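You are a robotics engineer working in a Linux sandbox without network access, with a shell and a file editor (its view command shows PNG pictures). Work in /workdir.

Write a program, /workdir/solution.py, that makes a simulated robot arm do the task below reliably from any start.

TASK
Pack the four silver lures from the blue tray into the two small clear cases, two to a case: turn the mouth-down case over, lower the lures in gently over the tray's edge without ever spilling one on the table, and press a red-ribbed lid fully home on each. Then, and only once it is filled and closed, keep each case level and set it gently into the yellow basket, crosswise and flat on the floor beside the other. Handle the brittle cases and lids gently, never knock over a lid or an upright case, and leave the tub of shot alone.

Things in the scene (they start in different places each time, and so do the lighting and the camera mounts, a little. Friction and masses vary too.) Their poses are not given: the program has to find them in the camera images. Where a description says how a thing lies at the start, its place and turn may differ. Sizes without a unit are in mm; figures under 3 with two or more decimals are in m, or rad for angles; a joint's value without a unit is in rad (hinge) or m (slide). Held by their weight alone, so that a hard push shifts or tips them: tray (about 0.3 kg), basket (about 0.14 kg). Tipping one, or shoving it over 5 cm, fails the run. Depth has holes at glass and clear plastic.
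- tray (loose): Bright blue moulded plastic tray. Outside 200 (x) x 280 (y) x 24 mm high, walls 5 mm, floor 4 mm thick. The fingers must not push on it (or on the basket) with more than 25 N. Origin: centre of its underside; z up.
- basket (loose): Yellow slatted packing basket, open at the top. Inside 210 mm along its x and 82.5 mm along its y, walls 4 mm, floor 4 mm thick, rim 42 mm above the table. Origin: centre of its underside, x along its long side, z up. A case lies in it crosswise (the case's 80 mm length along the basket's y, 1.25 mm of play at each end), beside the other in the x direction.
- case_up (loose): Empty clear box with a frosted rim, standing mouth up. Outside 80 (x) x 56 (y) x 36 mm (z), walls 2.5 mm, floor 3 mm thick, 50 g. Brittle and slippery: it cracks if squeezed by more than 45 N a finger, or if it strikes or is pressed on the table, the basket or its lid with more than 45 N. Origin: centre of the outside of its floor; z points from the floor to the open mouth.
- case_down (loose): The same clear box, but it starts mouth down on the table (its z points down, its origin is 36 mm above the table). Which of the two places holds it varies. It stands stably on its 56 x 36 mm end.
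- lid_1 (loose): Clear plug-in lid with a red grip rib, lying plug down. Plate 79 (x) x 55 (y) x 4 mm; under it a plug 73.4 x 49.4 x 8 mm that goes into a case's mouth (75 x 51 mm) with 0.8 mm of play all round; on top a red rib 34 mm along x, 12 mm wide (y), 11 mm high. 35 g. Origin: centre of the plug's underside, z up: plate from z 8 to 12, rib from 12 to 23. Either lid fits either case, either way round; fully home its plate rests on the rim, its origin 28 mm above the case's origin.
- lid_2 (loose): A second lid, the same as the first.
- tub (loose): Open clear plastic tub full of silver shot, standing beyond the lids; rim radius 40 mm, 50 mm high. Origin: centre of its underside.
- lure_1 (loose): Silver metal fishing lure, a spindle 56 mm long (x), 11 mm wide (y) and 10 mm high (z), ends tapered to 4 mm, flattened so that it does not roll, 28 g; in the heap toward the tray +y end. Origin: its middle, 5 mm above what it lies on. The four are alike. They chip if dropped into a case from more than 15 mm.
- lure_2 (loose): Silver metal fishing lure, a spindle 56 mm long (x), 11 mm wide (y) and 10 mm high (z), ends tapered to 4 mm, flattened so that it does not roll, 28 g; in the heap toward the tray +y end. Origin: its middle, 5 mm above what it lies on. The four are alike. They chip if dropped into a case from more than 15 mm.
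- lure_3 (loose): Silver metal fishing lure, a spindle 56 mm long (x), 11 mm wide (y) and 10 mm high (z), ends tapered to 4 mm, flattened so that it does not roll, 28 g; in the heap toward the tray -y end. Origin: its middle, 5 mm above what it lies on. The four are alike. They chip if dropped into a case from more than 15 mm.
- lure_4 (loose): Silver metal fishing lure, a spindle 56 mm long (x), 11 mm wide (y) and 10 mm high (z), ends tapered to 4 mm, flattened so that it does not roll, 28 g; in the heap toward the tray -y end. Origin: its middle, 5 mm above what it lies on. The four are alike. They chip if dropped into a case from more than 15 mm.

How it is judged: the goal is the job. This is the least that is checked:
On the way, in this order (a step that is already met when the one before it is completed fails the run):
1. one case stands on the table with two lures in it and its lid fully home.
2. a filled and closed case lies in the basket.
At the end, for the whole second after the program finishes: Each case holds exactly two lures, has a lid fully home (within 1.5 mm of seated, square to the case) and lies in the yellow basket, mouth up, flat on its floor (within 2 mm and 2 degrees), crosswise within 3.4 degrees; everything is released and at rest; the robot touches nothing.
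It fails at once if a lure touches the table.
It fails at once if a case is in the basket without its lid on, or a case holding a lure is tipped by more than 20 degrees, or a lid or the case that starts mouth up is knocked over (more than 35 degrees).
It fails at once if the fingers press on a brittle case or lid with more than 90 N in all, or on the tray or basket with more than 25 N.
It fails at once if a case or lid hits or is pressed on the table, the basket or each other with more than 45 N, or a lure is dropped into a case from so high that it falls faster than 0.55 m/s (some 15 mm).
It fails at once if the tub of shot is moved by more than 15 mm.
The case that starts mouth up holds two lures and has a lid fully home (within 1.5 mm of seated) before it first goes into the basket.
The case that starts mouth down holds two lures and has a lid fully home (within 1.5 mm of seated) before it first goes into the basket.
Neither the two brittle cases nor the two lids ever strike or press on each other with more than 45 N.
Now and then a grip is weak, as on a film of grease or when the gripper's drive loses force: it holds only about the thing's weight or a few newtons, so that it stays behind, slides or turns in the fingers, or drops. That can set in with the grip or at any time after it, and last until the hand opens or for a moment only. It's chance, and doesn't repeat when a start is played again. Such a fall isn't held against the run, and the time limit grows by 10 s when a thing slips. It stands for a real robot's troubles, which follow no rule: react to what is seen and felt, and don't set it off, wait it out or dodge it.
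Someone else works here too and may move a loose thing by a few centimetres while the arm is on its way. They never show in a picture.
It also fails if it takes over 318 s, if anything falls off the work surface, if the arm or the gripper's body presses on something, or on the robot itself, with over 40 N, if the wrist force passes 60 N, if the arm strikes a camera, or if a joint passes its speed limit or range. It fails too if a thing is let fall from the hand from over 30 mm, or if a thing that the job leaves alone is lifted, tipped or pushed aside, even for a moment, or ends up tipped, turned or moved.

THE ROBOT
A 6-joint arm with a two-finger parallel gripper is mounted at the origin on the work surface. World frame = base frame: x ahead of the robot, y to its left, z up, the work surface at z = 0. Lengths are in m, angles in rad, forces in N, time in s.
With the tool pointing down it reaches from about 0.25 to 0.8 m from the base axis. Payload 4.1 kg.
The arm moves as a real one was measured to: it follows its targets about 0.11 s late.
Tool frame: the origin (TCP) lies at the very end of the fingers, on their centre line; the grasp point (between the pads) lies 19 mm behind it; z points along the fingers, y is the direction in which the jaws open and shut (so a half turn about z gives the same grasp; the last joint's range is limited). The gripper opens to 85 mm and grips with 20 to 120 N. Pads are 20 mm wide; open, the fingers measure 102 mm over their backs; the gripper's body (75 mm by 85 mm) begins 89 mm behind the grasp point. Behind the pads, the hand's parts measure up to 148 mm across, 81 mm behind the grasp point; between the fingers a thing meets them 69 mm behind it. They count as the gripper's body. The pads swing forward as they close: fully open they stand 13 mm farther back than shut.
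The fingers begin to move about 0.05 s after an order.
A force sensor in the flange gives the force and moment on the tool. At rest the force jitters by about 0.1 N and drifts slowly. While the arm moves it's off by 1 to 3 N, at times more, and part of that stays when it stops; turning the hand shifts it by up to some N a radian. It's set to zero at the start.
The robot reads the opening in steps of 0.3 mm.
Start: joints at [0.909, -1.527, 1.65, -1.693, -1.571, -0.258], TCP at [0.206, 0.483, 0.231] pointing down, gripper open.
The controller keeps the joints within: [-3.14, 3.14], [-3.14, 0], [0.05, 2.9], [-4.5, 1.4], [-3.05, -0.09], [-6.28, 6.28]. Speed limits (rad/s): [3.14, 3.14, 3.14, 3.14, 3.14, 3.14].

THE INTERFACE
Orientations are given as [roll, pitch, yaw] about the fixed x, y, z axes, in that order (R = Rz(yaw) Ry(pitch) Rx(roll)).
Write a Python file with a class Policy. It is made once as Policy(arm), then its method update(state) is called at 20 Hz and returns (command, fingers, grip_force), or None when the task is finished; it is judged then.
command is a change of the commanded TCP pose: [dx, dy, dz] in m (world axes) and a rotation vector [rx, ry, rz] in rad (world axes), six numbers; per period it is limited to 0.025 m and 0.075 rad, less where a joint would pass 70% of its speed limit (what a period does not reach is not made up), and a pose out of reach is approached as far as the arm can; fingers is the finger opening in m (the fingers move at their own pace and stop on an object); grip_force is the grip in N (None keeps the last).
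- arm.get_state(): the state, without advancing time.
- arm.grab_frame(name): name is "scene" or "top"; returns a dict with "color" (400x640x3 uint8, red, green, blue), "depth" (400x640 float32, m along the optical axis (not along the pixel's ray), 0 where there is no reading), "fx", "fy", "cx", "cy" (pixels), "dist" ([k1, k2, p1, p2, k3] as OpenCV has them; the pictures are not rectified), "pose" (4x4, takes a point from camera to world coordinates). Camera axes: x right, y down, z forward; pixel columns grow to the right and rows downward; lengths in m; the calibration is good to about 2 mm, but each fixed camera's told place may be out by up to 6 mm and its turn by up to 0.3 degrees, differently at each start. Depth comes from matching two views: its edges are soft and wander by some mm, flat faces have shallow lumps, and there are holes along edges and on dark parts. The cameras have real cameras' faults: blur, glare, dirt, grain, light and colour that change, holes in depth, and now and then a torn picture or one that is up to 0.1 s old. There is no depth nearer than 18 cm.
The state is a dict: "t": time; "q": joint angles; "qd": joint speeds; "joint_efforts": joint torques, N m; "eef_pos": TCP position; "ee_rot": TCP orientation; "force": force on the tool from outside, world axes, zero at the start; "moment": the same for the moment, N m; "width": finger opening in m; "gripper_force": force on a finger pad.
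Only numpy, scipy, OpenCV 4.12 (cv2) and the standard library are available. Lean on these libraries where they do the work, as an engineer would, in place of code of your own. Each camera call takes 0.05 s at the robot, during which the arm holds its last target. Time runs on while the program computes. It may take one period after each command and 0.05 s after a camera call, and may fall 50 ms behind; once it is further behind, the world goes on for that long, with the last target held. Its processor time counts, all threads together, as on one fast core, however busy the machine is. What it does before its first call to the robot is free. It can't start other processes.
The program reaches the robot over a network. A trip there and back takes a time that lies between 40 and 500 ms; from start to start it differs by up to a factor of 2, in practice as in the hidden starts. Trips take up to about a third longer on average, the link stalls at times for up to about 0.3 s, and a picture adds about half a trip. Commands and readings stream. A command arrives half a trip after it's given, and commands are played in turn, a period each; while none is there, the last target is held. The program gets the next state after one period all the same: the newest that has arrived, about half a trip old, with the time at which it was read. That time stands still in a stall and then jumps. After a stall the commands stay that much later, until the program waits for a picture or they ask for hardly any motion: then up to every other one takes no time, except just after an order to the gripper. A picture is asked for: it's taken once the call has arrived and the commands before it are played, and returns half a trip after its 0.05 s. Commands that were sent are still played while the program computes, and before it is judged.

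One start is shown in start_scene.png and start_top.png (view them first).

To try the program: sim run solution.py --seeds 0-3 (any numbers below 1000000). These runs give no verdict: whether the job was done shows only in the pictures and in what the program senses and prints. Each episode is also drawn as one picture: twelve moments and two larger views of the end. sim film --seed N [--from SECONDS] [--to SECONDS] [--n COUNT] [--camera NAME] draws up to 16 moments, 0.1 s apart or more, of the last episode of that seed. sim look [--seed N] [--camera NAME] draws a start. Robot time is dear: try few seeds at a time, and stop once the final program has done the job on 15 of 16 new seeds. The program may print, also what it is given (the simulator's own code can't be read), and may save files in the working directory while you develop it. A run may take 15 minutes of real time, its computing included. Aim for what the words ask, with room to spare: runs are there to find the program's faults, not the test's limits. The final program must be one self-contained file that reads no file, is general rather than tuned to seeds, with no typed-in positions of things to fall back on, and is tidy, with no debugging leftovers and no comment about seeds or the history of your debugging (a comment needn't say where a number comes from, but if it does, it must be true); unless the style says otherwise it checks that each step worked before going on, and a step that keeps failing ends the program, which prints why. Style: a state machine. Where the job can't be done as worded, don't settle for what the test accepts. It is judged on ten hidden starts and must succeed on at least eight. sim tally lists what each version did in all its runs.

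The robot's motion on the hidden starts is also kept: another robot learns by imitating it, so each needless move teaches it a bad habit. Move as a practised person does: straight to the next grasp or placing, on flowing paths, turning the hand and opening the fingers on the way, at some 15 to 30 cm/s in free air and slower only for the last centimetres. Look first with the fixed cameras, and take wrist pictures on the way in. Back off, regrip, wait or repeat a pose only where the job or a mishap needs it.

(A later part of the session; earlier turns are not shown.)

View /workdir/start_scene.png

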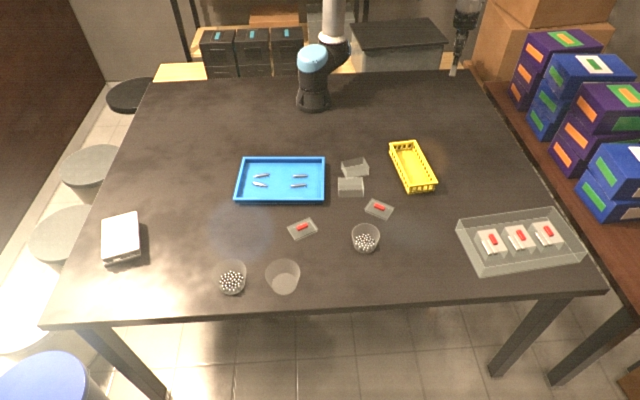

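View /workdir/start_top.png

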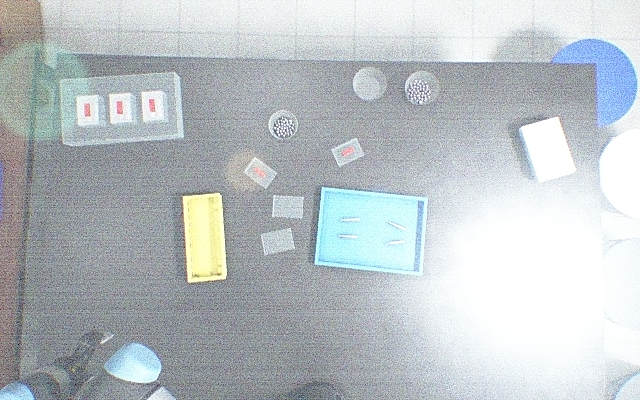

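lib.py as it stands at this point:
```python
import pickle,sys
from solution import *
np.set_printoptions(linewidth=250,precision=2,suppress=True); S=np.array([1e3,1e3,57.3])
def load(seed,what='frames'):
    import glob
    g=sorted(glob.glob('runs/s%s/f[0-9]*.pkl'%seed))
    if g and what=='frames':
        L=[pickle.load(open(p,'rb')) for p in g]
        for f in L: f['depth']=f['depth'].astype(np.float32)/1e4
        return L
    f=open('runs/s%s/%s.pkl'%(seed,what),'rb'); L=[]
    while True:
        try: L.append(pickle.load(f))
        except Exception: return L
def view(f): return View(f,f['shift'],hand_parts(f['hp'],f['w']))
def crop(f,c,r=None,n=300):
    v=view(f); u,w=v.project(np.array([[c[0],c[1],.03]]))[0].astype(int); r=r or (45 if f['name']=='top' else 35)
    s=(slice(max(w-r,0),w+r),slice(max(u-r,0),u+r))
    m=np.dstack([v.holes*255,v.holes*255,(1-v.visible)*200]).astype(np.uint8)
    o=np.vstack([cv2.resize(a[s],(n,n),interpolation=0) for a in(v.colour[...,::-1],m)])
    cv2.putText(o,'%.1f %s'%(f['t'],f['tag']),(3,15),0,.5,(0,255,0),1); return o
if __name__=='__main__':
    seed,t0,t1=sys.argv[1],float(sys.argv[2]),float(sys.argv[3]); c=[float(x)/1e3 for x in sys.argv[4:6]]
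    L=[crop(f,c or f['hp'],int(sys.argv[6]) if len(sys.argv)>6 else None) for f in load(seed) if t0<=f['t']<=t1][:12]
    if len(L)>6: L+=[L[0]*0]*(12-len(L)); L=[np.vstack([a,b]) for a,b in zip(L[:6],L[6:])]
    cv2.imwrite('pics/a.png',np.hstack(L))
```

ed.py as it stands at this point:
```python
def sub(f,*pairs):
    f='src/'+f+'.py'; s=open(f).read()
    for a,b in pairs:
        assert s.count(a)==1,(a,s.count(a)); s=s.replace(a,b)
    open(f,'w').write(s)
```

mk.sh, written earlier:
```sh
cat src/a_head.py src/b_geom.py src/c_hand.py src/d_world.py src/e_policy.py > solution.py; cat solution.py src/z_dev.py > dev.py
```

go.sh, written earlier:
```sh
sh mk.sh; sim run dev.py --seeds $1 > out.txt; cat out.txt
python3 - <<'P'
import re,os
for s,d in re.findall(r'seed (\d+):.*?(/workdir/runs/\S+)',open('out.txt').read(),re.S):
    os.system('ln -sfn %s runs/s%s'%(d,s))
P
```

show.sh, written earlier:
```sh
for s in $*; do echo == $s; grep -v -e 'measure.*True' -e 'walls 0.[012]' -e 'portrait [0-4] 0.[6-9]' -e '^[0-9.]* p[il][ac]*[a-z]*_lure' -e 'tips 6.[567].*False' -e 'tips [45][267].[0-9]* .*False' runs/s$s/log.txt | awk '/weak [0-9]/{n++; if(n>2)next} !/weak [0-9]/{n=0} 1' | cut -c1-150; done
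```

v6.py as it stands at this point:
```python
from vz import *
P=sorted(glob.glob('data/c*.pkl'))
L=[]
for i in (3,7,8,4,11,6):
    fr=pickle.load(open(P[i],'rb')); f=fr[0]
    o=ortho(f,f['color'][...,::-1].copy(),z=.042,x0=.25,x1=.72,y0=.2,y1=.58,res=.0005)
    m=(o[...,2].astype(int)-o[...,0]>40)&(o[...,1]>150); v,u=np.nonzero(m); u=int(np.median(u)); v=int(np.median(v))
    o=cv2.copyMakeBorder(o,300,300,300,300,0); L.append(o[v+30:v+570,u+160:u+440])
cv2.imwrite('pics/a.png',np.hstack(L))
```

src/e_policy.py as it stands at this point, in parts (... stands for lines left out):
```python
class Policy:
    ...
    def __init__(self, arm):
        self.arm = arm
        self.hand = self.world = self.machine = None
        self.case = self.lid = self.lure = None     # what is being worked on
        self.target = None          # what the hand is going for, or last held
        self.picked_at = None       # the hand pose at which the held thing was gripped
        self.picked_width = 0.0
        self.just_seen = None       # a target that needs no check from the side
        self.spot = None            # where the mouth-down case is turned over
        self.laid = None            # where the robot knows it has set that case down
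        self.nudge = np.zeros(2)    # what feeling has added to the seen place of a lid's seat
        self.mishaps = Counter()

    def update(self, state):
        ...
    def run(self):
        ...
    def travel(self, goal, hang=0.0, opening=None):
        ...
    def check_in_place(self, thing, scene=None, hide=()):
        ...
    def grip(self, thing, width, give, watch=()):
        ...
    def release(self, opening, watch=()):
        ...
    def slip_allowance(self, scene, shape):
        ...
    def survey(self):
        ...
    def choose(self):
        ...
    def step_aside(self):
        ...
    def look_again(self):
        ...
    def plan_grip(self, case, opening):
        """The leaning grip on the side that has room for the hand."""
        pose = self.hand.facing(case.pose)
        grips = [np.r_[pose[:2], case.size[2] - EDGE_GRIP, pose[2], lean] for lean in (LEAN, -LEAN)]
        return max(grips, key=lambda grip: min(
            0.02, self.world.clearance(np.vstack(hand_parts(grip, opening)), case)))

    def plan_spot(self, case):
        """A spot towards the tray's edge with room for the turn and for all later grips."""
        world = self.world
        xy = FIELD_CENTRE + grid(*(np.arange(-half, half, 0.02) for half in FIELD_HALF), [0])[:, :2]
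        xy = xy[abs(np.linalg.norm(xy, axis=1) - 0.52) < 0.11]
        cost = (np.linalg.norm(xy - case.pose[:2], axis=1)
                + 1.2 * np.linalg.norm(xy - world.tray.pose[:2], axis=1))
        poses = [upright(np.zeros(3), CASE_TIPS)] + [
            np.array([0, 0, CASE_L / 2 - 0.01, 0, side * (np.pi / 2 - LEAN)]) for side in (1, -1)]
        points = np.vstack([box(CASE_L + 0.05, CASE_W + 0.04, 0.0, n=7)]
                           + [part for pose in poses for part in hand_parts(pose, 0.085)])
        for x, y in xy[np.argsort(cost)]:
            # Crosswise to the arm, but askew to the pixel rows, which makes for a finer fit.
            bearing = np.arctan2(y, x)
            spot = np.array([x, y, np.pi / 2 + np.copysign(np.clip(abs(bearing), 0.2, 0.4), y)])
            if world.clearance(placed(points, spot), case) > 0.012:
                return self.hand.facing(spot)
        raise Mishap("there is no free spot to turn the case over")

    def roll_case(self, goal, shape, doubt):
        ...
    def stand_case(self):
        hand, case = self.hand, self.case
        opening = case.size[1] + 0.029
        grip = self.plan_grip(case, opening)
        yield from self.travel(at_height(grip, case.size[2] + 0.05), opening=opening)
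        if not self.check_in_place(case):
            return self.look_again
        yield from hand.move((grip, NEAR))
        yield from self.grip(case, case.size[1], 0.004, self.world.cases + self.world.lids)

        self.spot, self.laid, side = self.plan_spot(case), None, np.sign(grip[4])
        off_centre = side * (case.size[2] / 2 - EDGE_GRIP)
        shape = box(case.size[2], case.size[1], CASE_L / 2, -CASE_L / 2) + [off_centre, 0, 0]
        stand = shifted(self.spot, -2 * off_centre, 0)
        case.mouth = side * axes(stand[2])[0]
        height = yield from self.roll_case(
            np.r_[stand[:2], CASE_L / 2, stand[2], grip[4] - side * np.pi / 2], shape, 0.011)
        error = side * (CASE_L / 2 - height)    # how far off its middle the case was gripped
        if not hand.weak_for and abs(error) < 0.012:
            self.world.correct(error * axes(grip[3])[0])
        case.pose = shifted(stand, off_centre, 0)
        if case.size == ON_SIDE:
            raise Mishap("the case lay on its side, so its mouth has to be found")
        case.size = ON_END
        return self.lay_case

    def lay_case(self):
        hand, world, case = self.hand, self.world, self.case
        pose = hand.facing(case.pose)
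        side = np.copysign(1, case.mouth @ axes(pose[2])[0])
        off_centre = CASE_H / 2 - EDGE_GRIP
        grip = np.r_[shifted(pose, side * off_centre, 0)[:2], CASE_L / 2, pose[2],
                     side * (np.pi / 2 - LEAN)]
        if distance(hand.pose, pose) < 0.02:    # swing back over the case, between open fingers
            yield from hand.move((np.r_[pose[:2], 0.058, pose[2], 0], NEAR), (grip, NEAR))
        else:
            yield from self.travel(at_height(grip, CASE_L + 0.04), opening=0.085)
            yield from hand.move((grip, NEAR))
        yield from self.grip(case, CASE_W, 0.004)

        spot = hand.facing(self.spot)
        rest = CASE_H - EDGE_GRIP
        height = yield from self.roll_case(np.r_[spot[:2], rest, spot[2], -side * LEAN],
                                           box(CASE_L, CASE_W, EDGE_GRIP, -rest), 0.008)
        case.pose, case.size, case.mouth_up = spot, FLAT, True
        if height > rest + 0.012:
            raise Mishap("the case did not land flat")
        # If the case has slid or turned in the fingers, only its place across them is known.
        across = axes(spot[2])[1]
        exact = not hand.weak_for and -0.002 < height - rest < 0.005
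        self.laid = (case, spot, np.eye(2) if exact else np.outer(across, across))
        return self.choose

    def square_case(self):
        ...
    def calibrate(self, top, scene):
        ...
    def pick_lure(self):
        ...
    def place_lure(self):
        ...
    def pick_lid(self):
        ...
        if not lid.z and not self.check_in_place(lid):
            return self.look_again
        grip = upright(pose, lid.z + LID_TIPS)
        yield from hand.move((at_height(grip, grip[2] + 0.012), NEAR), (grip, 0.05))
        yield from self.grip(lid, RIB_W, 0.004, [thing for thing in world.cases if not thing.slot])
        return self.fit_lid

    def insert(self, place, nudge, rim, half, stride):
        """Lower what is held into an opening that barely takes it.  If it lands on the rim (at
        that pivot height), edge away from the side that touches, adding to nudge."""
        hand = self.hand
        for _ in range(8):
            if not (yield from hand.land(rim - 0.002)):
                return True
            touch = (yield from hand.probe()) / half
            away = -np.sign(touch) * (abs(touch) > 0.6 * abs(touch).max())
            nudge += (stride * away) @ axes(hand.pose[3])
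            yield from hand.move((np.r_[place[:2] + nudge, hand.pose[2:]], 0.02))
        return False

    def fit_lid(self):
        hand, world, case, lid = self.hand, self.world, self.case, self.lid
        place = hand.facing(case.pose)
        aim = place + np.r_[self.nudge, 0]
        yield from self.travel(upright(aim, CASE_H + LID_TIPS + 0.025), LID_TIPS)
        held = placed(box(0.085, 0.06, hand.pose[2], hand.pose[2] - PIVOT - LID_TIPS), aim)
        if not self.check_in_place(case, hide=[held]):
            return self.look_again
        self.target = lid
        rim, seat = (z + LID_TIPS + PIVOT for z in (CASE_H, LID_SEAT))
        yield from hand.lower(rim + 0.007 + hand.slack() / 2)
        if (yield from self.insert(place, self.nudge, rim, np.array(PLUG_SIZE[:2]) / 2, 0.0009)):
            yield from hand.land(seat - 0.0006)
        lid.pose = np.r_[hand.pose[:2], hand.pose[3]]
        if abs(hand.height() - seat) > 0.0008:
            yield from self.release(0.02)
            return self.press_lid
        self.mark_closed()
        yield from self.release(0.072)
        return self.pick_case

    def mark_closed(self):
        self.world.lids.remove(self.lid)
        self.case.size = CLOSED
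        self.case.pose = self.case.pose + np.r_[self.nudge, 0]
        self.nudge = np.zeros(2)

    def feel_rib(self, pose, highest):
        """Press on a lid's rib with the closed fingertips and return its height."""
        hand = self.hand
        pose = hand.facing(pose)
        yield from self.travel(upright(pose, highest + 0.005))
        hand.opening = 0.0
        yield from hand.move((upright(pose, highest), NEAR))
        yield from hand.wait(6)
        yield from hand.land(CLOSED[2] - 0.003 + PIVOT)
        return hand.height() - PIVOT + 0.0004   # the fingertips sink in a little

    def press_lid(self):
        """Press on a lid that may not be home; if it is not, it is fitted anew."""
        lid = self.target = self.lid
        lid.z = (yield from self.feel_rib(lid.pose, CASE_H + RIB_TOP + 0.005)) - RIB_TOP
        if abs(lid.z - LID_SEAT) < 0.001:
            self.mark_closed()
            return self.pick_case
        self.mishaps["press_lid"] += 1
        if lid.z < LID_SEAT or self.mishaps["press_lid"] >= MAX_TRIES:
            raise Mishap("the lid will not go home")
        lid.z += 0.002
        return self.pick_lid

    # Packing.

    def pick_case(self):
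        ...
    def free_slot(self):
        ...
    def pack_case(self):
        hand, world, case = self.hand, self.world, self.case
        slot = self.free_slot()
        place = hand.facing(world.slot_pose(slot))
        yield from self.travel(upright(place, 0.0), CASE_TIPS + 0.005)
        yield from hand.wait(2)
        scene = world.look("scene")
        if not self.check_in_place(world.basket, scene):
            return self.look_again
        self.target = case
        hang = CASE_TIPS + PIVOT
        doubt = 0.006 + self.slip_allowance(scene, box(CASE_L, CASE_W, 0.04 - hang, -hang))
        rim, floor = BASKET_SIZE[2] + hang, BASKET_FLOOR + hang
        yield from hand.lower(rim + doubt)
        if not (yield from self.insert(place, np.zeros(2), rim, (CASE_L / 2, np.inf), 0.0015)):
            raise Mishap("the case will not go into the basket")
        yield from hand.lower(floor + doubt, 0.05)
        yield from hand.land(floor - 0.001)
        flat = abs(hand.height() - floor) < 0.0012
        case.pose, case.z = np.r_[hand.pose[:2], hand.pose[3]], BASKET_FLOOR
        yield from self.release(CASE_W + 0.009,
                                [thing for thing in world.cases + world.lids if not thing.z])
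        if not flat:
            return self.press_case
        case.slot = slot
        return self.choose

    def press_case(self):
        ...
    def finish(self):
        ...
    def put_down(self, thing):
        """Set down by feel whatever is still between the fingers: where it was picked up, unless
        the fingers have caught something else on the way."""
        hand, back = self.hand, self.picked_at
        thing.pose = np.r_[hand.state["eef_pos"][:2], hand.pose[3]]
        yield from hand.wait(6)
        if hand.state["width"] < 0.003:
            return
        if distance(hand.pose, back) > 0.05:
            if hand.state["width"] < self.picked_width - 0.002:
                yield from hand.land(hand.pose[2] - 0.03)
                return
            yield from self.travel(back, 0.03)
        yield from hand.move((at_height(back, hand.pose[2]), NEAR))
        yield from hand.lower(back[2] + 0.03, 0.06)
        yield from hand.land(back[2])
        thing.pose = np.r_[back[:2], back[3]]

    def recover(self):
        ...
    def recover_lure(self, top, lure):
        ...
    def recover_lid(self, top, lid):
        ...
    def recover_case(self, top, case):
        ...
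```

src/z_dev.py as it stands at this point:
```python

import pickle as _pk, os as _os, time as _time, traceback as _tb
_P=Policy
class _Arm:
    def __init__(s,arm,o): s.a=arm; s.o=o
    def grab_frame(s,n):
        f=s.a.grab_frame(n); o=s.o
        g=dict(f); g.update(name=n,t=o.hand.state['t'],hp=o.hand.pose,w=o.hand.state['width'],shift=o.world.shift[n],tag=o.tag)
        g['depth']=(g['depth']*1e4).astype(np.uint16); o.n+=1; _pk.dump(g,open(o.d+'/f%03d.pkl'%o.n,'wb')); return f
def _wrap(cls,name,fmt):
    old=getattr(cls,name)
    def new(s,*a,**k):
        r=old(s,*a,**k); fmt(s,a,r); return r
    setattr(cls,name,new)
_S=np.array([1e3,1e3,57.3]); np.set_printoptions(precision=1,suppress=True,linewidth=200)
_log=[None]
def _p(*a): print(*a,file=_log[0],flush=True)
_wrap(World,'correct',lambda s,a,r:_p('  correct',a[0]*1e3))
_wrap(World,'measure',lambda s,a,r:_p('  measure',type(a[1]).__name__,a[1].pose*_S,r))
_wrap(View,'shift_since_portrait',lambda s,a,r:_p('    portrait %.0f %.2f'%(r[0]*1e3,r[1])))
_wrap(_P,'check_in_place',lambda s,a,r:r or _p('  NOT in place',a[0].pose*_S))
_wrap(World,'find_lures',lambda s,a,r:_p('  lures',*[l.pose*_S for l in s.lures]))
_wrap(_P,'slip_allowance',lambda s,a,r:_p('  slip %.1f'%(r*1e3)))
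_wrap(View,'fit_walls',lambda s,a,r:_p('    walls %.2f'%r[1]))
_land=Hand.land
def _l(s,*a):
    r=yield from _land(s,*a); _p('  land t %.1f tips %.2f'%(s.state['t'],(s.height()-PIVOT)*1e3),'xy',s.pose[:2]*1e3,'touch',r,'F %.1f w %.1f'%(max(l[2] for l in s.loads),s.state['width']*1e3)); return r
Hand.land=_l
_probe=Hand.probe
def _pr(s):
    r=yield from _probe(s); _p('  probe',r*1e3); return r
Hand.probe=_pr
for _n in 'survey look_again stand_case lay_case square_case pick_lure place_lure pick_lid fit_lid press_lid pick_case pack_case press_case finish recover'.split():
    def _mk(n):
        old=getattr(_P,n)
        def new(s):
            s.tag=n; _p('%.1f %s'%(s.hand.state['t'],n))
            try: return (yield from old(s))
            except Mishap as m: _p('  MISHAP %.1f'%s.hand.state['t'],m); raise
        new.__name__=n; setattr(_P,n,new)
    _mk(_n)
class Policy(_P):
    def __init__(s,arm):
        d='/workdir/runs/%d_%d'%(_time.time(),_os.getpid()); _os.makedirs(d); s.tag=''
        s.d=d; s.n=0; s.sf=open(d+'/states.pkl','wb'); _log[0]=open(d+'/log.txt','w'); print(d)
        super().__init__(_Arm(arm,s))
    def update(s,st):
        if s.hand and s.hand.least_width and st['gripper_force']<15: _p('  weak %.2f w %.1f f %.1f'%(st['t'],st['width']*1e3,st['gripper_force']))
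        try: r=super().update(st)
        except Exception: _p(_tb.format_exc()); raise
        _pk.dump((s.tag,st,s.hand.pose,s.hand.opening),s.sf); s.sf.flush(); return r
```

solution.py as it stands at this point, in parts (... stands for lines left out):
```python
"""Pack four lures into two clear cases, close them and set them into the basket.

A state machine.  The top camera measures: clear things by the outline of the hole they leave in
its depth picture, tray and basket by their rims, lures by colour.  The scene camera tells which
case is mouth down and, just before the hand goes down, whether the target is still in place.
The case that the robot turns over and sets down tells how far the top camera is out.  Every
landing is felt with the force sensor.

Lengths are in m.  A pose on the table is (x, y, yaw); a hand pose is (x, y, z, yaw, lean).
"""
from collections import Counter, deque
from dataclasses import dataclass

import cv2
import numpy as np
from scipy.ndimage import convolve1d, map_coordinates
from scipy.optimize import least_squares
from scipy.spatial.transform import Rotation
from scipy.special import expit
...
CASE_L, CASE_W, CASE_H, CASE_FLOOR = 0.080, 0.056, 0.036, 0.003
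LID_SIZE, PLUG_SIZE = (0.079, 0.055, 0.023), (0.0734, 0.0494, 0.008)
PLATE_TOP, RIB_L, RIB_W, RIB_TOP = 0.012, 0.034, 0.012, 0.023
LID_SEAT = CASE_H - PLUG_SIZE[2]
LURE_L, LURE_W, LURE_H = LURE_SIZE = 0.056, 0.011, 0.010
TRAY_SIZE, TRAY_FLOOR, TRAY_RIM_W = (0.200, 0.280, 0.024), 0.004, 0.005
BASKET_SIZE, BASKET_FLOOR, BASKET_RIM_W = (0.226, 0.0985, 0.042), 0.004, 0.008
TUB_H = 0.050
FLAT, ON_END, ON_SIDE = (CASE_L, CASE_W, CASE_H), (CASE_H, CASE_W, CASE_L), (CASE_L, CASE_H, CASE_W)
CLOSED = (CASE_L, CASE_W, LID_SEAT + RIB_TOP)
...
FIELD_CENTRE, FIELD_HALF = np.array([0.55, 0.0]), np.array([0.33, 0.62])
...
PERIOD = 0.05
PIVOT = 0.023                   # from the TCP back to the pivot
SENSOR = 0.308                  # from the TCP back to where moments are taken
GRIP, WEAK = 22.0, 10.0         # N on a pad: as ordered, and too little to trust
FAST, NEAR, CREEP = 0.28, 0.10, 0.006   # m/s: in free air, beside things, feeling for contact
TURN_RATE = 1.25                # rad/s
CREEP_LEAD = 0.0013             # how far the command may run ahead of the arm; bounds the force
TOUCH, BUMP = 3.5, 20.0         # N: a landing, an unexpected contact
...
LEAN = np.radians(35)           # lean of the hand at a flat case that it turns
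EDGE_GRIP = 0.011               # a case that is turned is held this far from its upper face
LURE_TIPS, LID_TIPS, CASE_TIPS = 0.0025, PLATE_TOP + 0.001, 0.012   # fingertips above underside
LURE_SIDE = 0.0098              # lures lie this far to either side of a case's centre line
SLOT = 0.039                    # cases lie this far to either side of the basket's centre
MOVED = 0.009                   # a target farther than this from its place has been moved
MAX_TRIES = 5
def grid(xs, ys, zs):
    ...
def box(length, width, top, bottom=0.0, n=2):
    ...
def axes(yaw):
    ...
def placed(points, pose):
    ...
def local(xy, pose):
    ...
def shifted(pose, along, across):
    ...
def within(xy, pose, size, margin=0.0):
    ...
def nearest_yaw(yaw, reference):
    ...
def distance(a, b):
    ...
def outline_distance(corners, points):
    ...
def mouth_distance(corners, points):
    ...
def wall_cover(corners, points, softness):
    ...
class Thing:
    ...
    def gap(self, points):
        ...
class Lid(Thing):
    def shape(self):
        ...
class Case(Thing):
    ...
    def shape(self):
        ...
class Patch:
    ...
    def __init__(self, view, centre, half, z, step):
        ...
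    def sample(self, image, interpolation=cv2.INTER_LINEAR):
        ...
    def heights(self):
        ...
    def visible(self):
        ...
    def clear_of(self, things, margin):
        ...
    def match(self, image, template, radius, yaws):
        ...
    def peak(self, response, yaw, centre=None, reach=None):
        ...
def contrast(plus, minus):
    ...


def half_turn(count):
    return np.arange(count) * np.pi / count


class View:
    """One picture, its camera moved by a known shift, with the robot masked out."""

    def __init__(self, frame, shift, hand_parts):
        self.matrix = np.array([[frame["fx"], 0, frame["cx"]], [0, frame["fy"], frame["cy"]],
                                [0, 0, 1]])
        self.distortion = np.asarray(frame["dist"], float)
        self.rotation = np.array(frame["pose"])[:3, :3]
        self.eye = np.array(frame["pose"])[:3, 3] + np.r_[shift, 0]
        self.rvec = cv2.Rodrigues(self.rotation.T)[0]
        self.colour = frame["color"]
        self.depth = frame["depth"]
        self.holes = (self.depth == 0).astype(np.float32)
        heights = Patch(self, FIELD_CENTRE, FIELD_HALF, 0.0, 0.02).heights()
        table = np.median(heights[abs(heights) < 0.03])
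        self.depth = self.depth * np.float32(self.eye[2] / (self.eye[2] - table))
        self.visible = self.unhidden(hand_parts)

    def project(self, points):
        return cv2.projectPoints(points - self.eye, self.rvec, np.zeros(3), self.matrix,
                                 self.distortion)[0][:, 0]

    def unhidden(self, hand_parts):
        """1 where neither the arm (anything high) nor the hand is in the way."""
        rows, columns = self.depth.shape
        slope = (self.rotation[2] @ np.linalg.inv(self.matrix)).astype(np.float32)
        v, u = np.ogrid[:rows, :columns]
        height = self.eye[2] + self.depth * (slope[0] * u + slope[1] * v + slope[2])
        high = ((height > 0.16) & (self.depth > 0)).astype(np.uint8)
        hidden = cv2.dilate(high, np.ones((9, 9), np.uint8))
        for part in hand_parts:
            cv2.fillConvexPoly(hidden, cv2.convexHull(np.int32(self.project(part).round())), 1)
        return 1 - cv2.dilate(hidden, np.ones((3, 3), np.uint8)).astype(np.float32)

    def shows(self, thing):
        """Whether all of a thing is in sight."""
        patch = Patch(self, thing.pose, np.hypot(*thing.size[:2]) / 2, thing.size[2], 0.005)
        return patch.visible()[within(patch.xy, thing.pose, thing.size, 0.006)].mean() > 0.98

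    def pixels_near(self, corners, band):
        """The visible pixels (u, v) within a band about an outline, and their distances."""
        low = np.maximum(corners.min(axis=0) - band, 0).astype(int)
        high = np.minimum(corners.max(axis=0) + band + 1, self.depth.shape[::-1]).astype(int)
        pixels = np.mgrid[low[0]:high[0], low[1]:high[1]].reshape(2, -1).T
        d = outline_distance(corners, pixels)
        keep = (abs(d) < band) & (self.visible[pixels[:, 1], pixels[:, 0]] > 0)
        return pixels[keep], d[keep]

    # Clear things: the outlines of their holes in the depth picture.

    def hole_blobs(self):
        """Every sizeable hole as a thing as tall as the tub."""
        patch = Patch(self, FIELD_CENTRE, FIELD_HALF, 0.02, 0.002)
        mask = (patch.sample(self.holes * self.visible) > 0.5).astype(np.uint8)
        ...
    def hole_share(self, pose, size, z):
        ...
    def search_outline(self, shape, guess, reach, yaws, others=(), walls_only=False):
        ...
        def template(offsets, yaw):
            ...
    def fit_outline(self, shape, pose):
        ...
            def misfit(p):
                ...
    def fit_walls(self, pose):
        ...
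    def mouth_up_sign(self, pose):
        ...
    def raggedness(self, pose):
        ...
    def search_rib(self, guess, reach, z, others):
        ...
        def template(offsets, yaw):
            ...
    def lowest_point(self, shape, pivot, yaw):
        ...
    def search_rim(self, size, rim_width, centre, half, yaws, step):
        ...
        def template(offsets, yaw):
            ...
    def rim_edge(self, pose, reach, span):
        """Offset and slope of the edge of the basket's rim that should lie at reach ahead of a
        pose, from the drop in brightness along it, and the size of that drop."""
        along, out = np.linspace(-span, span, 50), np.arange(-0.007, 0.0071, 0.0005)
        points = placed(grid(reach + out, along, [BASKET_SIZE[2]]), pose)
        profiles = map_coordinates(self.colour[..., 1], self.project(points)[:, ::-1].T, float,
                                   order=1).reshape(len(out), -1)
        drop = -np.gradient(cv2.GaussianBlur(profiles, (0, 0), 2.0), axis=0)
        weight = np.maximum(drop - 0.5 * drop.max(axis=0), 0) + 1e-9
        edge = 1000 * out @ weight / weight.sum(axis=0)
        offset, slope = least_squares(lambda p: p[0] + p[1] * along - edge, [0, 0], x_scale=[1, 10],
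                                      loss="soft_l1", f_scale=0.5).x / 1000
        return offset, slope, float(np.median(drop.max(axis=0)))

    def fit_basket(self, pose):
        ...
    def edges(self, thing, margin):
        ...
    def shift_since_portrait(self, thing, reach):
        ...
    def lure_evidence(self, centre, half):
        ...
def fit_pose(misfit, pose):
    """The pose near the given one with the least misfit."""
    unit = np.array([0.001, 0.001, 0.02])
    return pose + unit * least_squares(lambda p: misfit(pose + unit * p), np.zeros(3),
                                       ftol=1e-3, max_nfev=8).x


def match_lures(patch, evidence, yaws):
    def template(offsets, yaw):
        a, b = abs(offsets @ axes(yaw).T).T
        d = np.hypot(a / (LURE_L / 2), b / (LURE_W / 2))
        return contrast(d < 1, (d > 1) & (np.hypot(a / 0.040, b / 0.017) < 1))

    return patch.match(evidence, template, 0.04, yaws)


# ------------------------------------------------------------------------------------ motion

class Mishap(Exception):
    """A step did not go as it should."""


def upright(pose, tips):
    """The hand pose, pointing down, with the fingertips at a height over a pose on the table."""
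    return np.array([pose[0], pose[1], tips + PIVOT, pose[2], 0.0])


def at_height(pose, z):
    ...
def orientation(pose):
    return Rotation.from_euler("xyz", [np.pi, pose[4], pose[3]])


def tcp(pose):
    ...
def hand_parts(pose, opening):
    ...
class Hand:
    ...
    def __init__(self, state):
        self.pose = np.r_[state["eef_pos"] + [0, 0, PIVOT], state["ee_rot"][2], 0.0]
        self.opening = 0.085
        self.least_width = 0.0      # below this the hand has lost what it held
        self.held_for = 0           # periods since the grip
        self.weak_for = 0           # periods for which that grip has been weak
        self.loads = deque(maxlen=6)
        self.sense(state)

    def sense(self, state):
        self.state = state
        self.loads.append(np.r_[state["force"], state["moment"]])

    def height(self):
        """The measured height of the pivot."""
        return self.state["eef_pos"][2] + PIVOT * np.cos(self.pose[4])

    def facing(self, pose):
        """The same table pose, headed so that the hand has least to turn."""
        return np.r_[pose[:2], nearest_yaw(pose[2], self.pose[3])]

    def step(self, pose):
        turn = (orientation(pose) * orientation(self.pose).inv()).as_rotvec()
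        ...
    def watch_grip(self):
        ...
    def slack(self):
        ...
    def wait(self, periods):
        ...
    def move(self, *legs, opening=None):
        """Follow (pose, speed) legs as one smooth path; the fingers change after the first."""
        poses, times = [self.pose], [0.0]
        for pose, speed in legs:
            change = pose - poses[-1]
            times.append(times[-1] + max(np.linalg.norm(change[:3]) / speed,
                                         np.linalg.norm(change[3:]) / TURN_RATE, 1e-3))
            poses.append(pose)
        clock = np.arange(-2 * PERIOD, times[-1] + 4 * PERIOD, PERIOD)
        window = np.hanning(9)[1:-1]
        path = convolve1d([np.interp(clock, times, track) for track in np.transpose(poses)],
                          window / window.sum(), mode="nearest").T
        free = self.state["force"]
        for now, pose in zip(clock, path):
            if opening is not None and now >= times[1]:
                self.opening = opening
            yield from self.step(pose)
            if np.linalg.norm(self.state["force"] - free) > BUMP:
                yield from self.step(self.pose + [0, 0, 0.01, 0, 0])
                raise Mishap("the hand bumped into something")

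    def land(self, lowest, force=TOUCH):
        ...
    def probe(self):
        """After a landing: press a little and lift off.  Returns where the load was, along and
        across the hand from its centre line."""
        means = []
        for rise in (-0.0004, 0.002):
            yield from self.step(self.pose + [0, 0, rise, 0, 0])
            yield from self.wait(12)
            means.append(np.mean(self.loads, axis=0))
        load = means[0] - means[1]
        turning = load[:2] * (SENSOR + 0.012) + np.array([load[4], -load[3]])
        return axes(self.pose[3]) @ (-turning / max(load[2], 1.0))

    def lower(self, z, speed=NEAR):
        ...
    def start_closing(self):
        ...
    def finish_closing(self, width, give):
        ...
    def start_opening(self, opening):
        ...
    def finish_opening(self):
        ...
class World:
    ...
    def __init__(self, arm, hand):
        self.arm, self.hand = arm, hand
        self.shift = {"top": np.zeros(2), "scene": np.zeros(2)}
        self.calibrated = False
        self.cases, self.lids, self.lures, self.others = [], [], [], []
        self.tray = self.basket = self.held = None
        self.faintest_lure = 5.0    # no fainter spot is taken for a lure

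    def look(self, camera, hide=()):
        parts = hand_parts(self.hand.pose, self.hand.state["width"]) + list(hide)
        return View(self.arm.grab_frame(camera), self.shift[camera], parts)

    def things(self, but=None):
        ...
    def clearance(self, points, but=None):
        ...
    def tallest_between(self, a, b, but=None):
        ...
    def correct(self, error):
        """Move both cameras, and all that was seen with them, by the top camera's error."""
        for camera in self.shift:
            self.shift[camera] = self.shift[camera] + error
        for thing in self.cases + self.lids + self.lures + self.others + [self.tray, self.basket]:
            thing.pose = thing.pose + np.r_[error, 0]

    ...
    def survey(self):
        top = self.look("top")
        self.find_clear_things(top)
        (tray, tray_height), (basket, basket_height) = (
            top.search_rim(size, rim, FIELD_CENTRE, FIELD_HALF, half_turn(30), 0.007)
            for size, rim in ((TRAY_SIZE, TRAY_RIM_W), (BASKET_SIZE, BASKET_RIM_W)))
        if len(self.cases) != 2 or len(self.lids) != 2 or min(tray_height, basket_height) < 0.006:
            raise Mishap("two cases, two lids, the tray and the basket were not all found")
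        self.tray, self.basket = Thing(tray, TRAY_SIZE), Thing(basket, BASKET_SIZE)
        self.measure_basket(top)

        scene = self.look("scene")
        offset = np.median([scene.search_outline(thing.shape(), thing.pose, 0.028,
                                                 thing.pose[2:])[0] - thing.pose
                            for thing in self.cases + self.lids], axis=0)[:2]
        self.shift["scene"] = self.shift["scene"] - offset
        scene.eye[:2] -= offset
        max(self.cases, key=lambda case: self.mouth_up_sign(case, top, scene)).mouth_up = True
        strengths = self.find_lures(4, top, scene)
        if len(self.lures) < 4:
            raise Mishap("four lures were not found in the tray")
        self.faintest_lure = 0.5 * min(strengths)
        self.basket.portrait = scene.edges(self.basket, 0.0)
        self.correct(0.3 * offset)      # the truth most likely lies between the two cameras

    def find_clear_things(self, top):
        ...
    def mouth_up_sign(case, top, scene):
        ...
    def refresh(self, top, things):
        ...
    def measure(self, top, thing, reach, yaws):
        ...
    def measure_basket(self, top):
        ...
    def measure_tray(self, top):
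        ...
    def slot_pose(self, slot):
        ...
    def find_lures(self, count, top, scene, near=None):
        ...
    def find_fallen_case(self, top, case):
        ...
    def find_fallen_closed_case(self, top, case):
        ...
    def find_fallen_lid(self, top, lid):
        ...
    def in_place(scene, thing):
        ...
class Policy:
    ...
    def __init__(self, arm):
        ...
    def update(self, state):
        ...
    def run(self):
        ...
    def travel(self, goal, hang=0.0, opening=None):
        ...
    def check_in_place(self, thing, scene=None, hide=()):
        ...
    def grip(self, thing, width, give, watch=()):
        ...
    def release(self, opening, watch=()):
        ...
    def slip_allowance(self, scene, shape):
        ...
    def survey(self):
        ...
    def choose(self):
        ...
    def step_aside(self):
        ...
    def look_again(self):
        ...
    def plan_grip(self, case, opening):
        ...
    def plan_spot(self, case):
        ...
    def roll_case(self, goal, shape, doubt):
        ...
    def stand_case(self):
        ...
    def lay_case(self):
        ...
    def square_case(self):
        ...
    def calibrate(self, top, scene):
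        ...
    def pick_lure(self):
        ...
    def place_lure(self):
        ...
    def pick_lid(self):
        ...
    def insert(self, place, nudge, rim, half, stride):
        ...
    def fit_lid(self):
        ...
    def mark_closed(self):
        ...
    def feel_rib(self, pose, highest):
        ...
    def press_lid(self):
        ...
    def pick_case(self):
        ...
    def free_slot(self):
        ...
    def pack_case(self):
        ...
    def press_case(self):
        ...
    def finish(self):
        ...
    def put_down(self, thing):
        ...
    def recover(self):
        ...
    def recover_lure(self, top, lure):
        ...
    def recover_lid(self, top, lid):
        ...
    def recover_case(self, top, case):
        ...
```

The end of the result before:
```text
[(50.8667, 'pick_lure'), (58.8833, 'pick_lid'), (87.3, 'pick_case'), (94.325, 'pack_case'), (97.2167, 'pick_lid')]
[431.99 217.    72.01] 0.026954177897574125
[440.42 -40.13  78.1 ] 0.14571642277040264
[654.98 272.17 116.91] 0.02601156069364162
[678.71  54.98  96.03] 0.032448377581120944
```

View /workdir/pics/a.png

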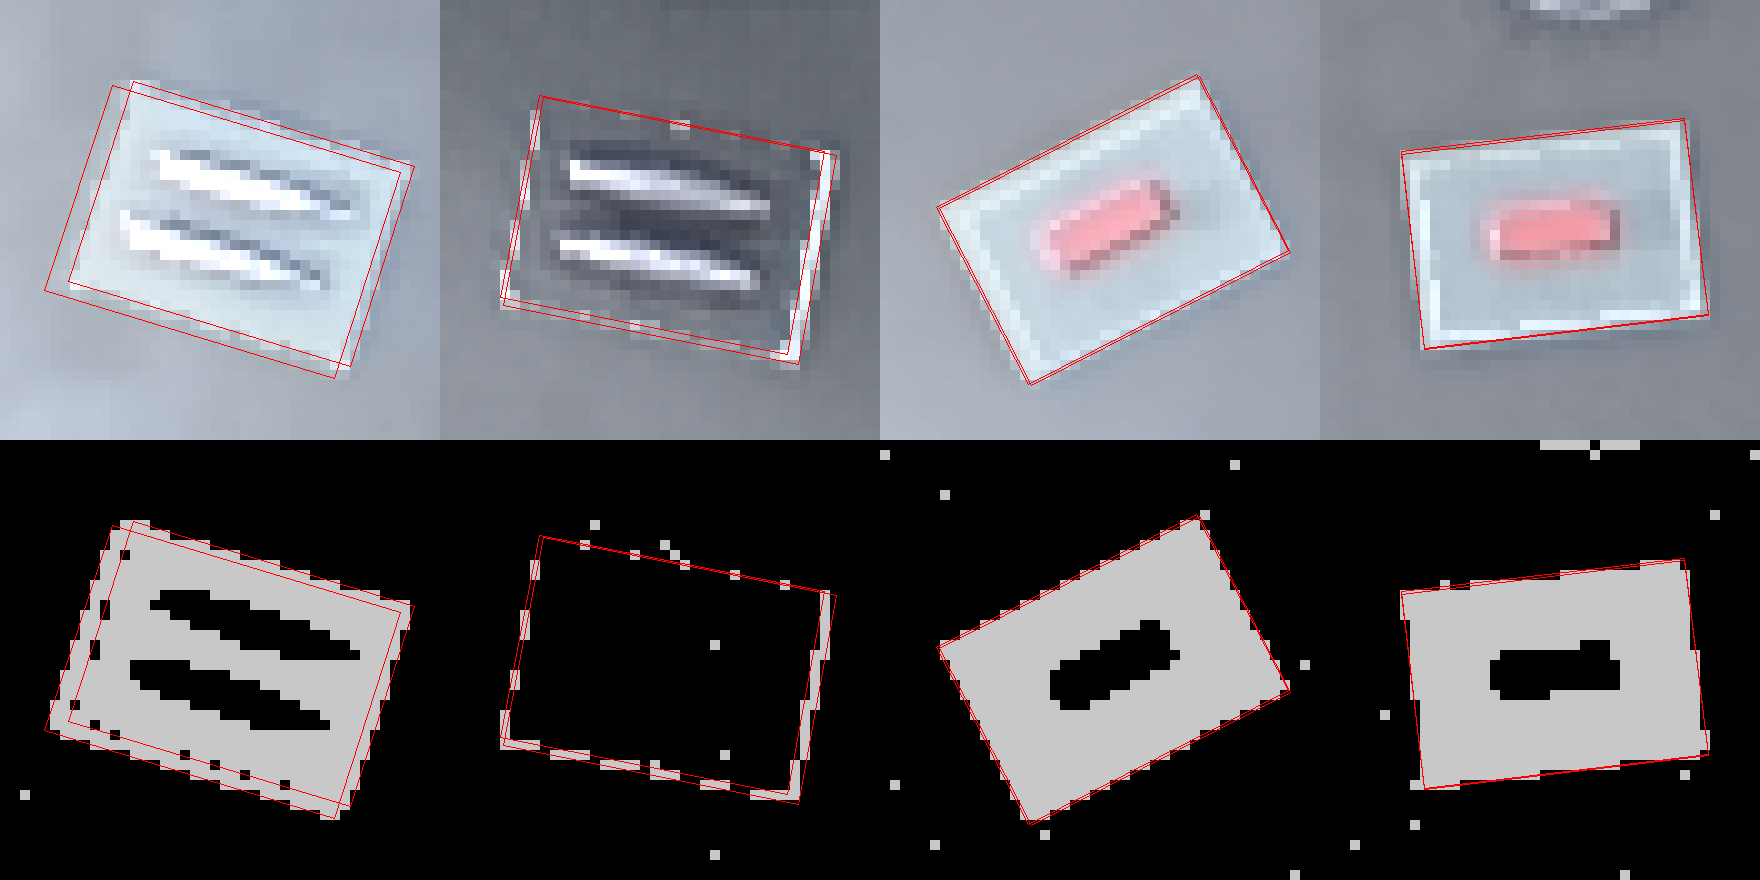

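```bash
cd /workdir; python3 - <<'E'
from lib import *
for s in range(8):
    St=load(s,'states'); lay=[x for x in St if x[0]=='lay_case'][-1]; F=load(s)
    f=[f for f in F if f['name']=='top' and f['tag']=='pick_lure'][0]; v=view(f); p=np.r_[lay[2][:2],lay[2][3]]
    g,_=v.search_outline(box(*FLAT),p,.02,p[2:],(),True); q,m=v.fit_walls(g)
    # table's far edge direction, as an independent reference for the camera's yaw
    v0=view(F[0]); pa=Patch(v0,np.r_[.97,0],np.r_[.1,.55],0,.002); h=np.nan_to_num(pa.heights(),nan=-1); c=pa.sample(v0.colour[...,1]).astype(np.float32)
    x0=np.median((h>-.1).argmin(0)); gx=abs(np.gradient(cv2.GaussianBlur(c,(0,0),1.5),axis=0))[int(x0)-8:int(x0)+8]; w=np.maximum(gx-.5*gx.max(0),0); e=(np.arange(16)@w/(w.sum(0)+1e-9))*.002; y=pa.xy[0,:,1]
    r=least_squares(lambda k:(k[0]+k[1]*y-e)*1e3,[.016,0],loss='cauchy',f_scale=.5).x
    print(s,'lean %.0f'%np.degrees(lay[2][4]),'dyaw %.2f'%np.degrees(q[2]-p[2]),'miss %.2f'%m,'table edge %.2f'%-np.degrees(r[1]))
E
```

```text
0 lean -35 dyaw -0.63 miss 0.15 table edge -0.22
1 lean -35 dyaw -0.06 miss 0.10 table edge -0.04
2 lean -35 dyaw -0.55 miss 0.15 table edge -0.20
3 lean 35 dyaw -0.52 miss 0.13 table edge 0.04
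4 lean 35 dyaw -0.54 miss 0.13 table edge -0.24
5 lean 35 dyaw -0.41 miss 0.12 table edge -0.26
6 lean -35 dyaw -0.17 miss 0.28 table edge 0.04
7 lean -35 dyaw -0.13 miss 0.19 table edge 0.12
```

```bash
cd /workdir; cat > t8.py <<'E'
from lib import *
import glob
def edge(v,axis,sign,centre,half):
    pa=Patch(v,centre,half,0,.002); h=pa.heights(); c=pa.sample(v.colour[...,1]).astype(np.float32); xy=pa.xy
    if axis: h,c,xy=h.T,c.T,xy.transpose(1,0,2)
    if sign<0: h,c,xy=h[::-1],c[::-1],xy[::-1]
    x0=int(np.median((h<-.08).argmax(0)))
    gx=abs(np.gradient(cv2.GaussianBlur(c,(0,0),1.5),axis=0))[x0-10:x0+6]; w=np.maximum(gx-.5*gx.max(0),0); e=(xy[x0-10:x0+6,0,axis]@w/(w.sum(0)+1e-9)); y=xy[0,:,1-axis]-centre[1-axis]
    return least_squares(lambda k:(k[0]+k[1]*y-e)*1e3,[np.median(e),0],loss='cauchy',f_scale=.5).x
R=[]
for p in sorted(glob.glob('data/c*.pkl')):
    fr=pickle.load(open(p,'rb')); o=[]
    for f in fr[0:6:2]:
        v=View(f,np.zeros(2),[]); k=edge(v,0,1,np.r_[.97,0],np.r_[.1,.55]); o.append(np.degrees(k[1]))
    l=edge(v,1,1,np.r_[.6,.75],np.r_[.25,.1]); r=edge(v,1,-1,np.r_[.6,-.75],np.r_[.25,.1])
    dz=(np.median((v.depth/np.maximum(f['depth'],1e-6))[f['depth']>0])-1)*1340
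    print(np.array(o),'far %.1f'%(k[0]*1e3),'sides %.2f %.2f'%(-np.degrees(l[1]),-np.degrees(r[1])),'width %.1f'%((l[0]-r[0])*1e3),'dz %.1f'%dz); R.append([dz,(l[0]-r[0])*1e3])
R=np.array(R); print(np.polyfit(R[:,0],R[:,1],1),np.corrcoef(R.T)[0,1],R.std(0))
E
python3 t8.py
```

```text
[0.04 0.04 0.04] far 941.0 sides 0.06 -0.01 width 1492.6 dz -1.5
[0.22 0.22 0.22] far 953.3 sides -0.47 0.27 width 1499.4 dz -1.1
[0.2  0.18 0.18] far 955.1 sides 0.10 0.28 width 1501.8 dz 3.0
[-0.04 -0.04 -0.05] far 949.8 sides -0.35 0.14 width 1499.5 dz -0.2
[0.24 0.25 0.24] far 945.1 sides 0.27 0.13 width 1489.9 dz -7.4
[0.26 0.26 0.26] far 946.8 sides 0.23 0.06 width 1491.8 dz -1.3
[-0.04 -0.09 -0.1 ] far 947.7 sides -0.11 0.12 width 1496.4 dz 6.2
[-0.12 -0.12 -0.12] far 949.9 sides -0.56 0.04 width 1493.9 dz -6.0
[0.08 0.08 0.08] far 948.3 sides 0.11 -0.15 width 1499.4 dz 0.7
[0.14 0.15 0.09] far 955.7 sides 0.09 0.16 width 1497.3 dz 1.1
[0.17 0.18 0.18] far 948.1 sides 0.73 0.13 width 1493.7 dz -1.9
[-0.16 -0.17 -0.17] far 941.2 sides 0.13 -0.25 width 1496.0 dz 0.4
[0.23 0.23 0.24] far 946.1 sides -0.02 -0.16 width 1493.2 dz -2.7
[0.06 0.04 0.03] far 959.4 sides -0.17 0.39 width 1499.1 dz 4.2
[   0.66 1496.31] 0.6770780589567312 [3.5  3.42]
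```

```bash
cd /workdir; python3 - <<'E'
from ed import sub
sub('a_head',("a hand pose is (x, y, z, yaw, lean).","a hand pose is (x, y, z, yaw, lean, roll)."),
("The case that the robot turns over and sets down tells how far the top camera is out.  Every\nlanding is felt with the force sensor.","The table's edge and the case that the robot turns over and sets down tell how far the top camera\nis out.  Every landing is felt with the force sensor."))
sub('b_geom',('''its camera moved by a known shift, with the robot masked out."""''','''its camera's pose corrected by (x, y, z, yaw), with the robot masked out."""'''),
("frame, shift, hand_parts","frame, correction, hand_parts"),
('''        self.rotation = np.array(frame["pose"])[:3, :3]
        self.eye = np.array(frame["pose"])[:3, 3] + np.r_[shift, 0]
''','''        told = np.array(frame["pose"])
        self.rotation = Rotation.from_euler("z", correction[3]).as_matrix() @ told[:3, :3]
        self.eye = told[:3, 3] + correction[:3]
'''),
('''        table = np.median(heights[abs(heights) < 0.03])
''','''        self.table = np.median(heights[abs(heights) < 0.03])    # the table's apparent height
'''),("self.eye[2] - table))","self.eye[2] - self.table))"),
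('''    # Clear things: the''','''    def table_skew(self):
        """The turn that makes the table's far edge square to the robot; 0 if it is not clear."""
        patch = Patch(self, FIELD_CENTRE + [FIELD_HALF[0] + 0.08, 0], (0.12, 0.55), 0.0, 0.002)
        row = int(np.median((patch.heights() < -0.08).argmax(axis=0)))
        if not 10 <= row < len(patch.xy) - 6:
            return 0.0
        green = cv2.GaussianBlur(patch.sample(self.colour[..., 1]).astype(np.float32), (0, 0), 1.5)
        change = abs(np.gradient(green, axis=0))[row - 10:row + 6]
        _, slope = fit_edge(change, patch.step * np.arange(-10, 6), patch.xy[0, :, 1])
        return slope if abs(slope) < np.radians(0.4) else 0.0

    # Clear things: the'''),
('''        weight = np.maximum(drop - 0.5 * drop.max(axis=0), 0) + 1e-9
        edge = 1000 * out @ weight / weight.sum(axis=0)
        offset, slope = least_squares(lambda p: p[0] + p[1] * along - edge, [0, 0], x_scale=[1, 10],
                                      loss="soft_l1", f_scale=0.5).x / 1000
        return offset, slope, float(np.median(drop.max(axis=0)))
''','''        return *fit_edge(drop, out, along), float(np.median(drop.max(axis=0)))
'''),
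('''def match_lures(''','''def fit_edge(change, out, along):
    """Offset and slope of the line through the peaks of change, which is sampled out by along."""
    weight = np.maximum(change - 0.5 * change.max(axis=0), 0) + 1e-9
    edge = 1000 * out @ weight / weight.sum(axis=0)
    return least_squares(lambda p: p[0] + p[1] * along - edge, [np.median(edge), 0],
                         x_scale=[1, 10], loss="cauchy", f_scale=0.5).x / 1000


def match_lures('''))
sub('c_hand',('''def upright(pose, tips):''','''def hand_pose(pose, z, lean=0.0, roll=0.0):
    """The hand pose with the pivot at a height over a pose on the table."""
    return np.array([pose[0], pose[1], z, pose[2], lean, roll])


def upright(pose, tips):'''),("    return np.array([pose[0], pose[1], tips + PIVOT, pose[2], 0.0])","    return hand_pose(pose, tips + PIVOT)"),
("[np.pi, pose[4], pose[3]]","[np.pi + pose[5], pose[4], pose[3]]"),
('state["ee_rot"][2], 0.0]','state["ee_rot"][2], 0.0, 0.0]'),
("self.pose + [0, 0, 0.01, 0, 0]","at_height(self.pose, self.pose[2] + 0.01)"),
("self.pose + [0, 0, rise, 0, 0]","at_height(self.pose, self.pose[2] + rise)"),
('''Returns where the load was, along and
        across the hand from its centre line."""''','''Returns how far ahead of the hand's
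        centre line the load was."""'''),
("axes(self.pose[3]) @ (-turning","axes(self.pose[3])[0] @ (-turning"),
('''self.state["eef_pos"][2] + PIVOT * np.cos(self.pose[4])''','''self.state["eef_pos"][2] + PIVOT * np.cos(self.pose[4]) * np.cos(self.pose[5])'''),
('''    def facing(''','''    def place(self):
        """The pose on the table that the hand is over."""
        return self.pose[[0, 1, 3]]

    def facing('''))
sub('d_world',('self.shift = {"top": np.zeros(2), "scene": np.zeros(2)}','self.correction = {"top": np.zeros(4), "scene": np.zeros(4)}'),
("self.shift[camera], parts","self.correction[camera], parts"),
('''        for camera in self.shift:
            self.shift[camera] = self.shift[camera] + error
''','''        for correction in self.correction.values():
            correction[:2] += error
'''),
('''        top = self.look("top")
        self.find_clear''','''        frame = self.arm.grab_frame("top")
        top = View(frame, np.zeros(4), [])
        # The depth's own bias is about as large as the error in the camera's height.
        self.correction = {"top": np.array([0, 0, -0.5 * top.table, top.table_skew()]),
                           "scene": np.zeros(4)}
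        top = View(frame, self.correction["top"], [])
        self.find_clear'''),
('''        self.shift["scene"] = self.shift["scene"] - offset
''','''        self.correction["scene"][:2] -= offset
'''))
s=open('src/e_policy.py').read()
a=s.index("    def insert("); b=s.index("    def mark_closed(")
s=s[:a]+'''    def fit_lid(self):
        hand, case, lid = self.hand, self.case, self.lid
        aim = hand.facing(case.pose)
        yield from self.travel(upright(aim, CASE_H + LID_TIPS + 0.025), LID_TIPS)
        held = placed(box(0.085, 0.06, hand.pose[2], hand.pose[2] - PIVOT - LID_TIPS), aim)
        if not self.check_in_place(case, hide=[held]):
            return self.look_again
        rim, seat = (z + LID_TIPS + PIVOT for z in (CASE_H, LID_SEAT))
        yield from hand.lower(rim + 0.007 + hand.slack() / 2)
        for _ in range(3):
            if not (yield from hand.land(rim - 0.002)):
                yield from hand.land(seat - 0.0006)
                break
            if hand.weak_for:
                break
            yield from self.draw_square()
        lid.pose = hand.place()
        if abs(hand.height() - seat) > 0.0008:
            yield from self.release(0.02)
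            return self.press_lid
        self.mark_closed()
        yield from self.release(0.072)
        return self.pick_case

    def draw_square(self):
        """The lid has landed on the rim: hook a corner of its plug into the mouth and draw the
        case along until both walls lie against the plug, then lift the lid level again."""
        hand, case = self.hand, self.case
        aim, rim = hand.place(), hand.height()
        corner = np.array([PLUG_SIZE[0] / 2, PLUG_SIZE[1] / 2, -LID_TIPS - PIVOT])
        lean, roll = 0.085, -0.12
        swing = Rotation.from_euler("xy", [roll, lean]).apply(corner) - corner

        def tilted(draw, depth):
            return hand_pose(shifted(aim, *(draw - swing[:2])), rim - depth - swing[2], lean, roll)

        def level(draw):
            return hand_pose(shifted(aim, draw, draw), rim + 0.0025)

        yield from hand.move((level(0), 0.03), (tilted(-0.003, -0.002), 0.03))
        if (yield from hand.land(tilted(0, 0.004)[2])):
            yield from hand.move((tilted(-0.003, -0.002), 0.03), (level(-0.002), 0.03))
            return
        yield from hand.move((tilted(0.0033, 0.004), 0.015))
        yield from hand.move((tilted(0.0029, -0.002), 0.03), (level(0.0029), 0.03))
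        case.pose = hand.place()

'''+s[b:]
open('src/e_policy.py','w').write(s)
sub('e_policy',("        self.nudge = np.zeros(2)    # what feeling has added to the seen place of a lid's seat\n",""),
('''        self.case.pose = self.case.pose + np.r_[self.nudge, 0]
        self.nudge = np.zeros(2)
''',''),
("np.r_[pose[:2], case.size[2] - EDGE_GRIP, pose[2], lean]","hand_pose(pose, case.size[2] - EDGE_GRIP, lean)"),
("np.array([0, 0, CASE_L / 2 - 0.01, 0, side * (np.pi / 2 - LEAN)])","hand_pose(np.zeros(3), CASE_L / 2 - 0.01, side * (np.pi / 2 - LEAN))"),
("np.r_[stand[:2], CASE_L / 2, stand[2], grip[4] - side * np.pi / 2]","hand_pose(stand, CASE_L / 2, grip[4] - side * np.pi / 2)"),
('''np.r_[shifted(pose, side * off_centre, 0)[:2], CASE_L / 2, pose[2],
                     side * (np.pi / 2 - LEAN)]''','''hand_pose(shifted(pose, side * off_centre, 0), CASE_L / 2, side * (np.pi / 2 - LEAN))'''),
("np.r_[pose[:2], 0.058, pose[2], 0]","hand_pose(pose, 0.058)"),
("np.r_[spot[:2], rest, spot[2], -side * LEAN]","hand_pose(spot, rest, -side * LEAN)"),
('''        if not (yield from self.insert(place, np.zeros(2), rim, (CASE_L / 2, np.inf), 0.0015)):
            raise''','''        for _ in range(6):
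            if not (yield from hand.land(rim - 0.002)):
                break
            # One end has landed on the rim: edge away from it.
            place = shifted(place, -np.copysign(0.0015, (yield from hand.probe())), 0)
            yield from hand.move((hand_pose(place, hand.pose[2]), 0.02))
        else:
            raise'''),
("case.pose, case.z = np.r_[hand.pose[:2], hand.pose[3]], BASKET_FLOOR","case.pose, case.z = place, BASKET_FLOOR"),
("thing.pose = np.r_[back[:2], back[3]]","thing.pose = hand.place()"))
sub('z_dev',("shift=o.world.shift[n]","shift=o.world.correction[n].copy()"),("_p('  probe',r*1e3)","_p('  probe %.0f'%(r*1e3))"),
("        _pk.dump((s.tag","""        if r is not None and s.world.held is not None:
            for f in s.faults:
                if f[0]==s.tag and s.hand.held_for==f[1] and s.last!=s.hand.picked_id:
                    s.last=s.hand.picked_id; f[2]-=1
                    if f[2]==0: s.dropping=8; _p('  INJECT drop',st['t'])
        if s.dropping and r is not None: s.dropping-=1; r=(r[0],st['width']+.004 if s.dropping>5 else r[1],r[2])
        _pk.dump((s.tag"""),("s.d=d; s.n=0; ","s.d=d; s.n=0; s.faults=[list(f) for f in FAULTS]; s.dropping=0; s.last=None; "),
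("class Policy(_P):","""FAULTS=[]; LID_ERR=[]; BASKET_ERR=[]
_fc=Hand.finish_closing
def _f2(s,*a):
    yield from _fc(s,*a); s.picked_id=s.state['t']
Hand.finish_closing=_f2
class Policy(_P):
    def fit_lid(s):
        if LID_ERR: s.case.pose=shifted(s.case.pose,*LID_ERR.pop(0))
        return (yield from super().fit_lid())
    def pack_case(s):
        if BASKET_ERR: s.world.basket.pose=shifted(s.world.basket.pose,0,BASKET_ERR.pop(0))
        return (yield from super().pack_case())"""))
s=open('go.sh').read().replace("sh mk.sh;","sh mk.sh; echo \"$2\" >> dev.py;"); open('go.sh','w').write(s)
E
(sh go.sh 8 "FAULTS=[('place_lure',26,1),('place_lure',52,3),('fit_lid',18,1)]; LID_ERR=[(0,0),(.002,-.002),(-.002,.0018)]; BASKET_ERR=[.003,-.003]" | grep -v -e printed -e drawn; sh show.sh 8)
```

```text
seed 8: stopped at 54.58 s: the force at the wrist passed 60 N (54.58 s, 0.3 s of it while the program computed)
  peaks (forces smoothed over 0.04 s; joint_speed as a share of its limit): {'wrist_N': 60.76, 'joint_speed': 0.4}; upsets: ['case_up was moved 16 mm at 1.9 s']
    /workdir/runs/1799221642_681
    22.7 s, place_lure: it slipped from the fingers
    50.6 s: the target seems to have been moved
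1 run
== 8
0.0 survey
  lures [ 483. -348.   90.] [ 435. -346.   80.] [ 463. -216.   80.] [ 507. -228.   70.]
  correct [2.7 0.4]
0.4 stand_case
  slip 6.0
  land t 9.6 tips 22.01 xy [502.8 -26.3] touch True F 14.3 w 55.0
  correct [1.1 4.9]
9.9 lay_case
  slip 2.0
  land t 17.2 tips 2.78 xy [500. -40.] touch True F 13.6 w 55.0
  correct [-1.9 -0. ]
  INJECT drop 22.3583
  weak 22.51 w 11.8 f 0.0
  weak 22.56 w 12.6 f 0.0
  MISHAP 22.7 it slipped from the fingers
22.7 recover
  lures [ 464.1 -212.3   80. ] [ 508.1 -222.3   70. ] [ 484.1 -342.3   90. ] [ 582.1 -316.3   80. ]
    portrait 10 0.96
  NOT in place [ 582.1 -316.3   80. ]
50.6 look_again
  lures [ 562.5 -406.    80. ]
```

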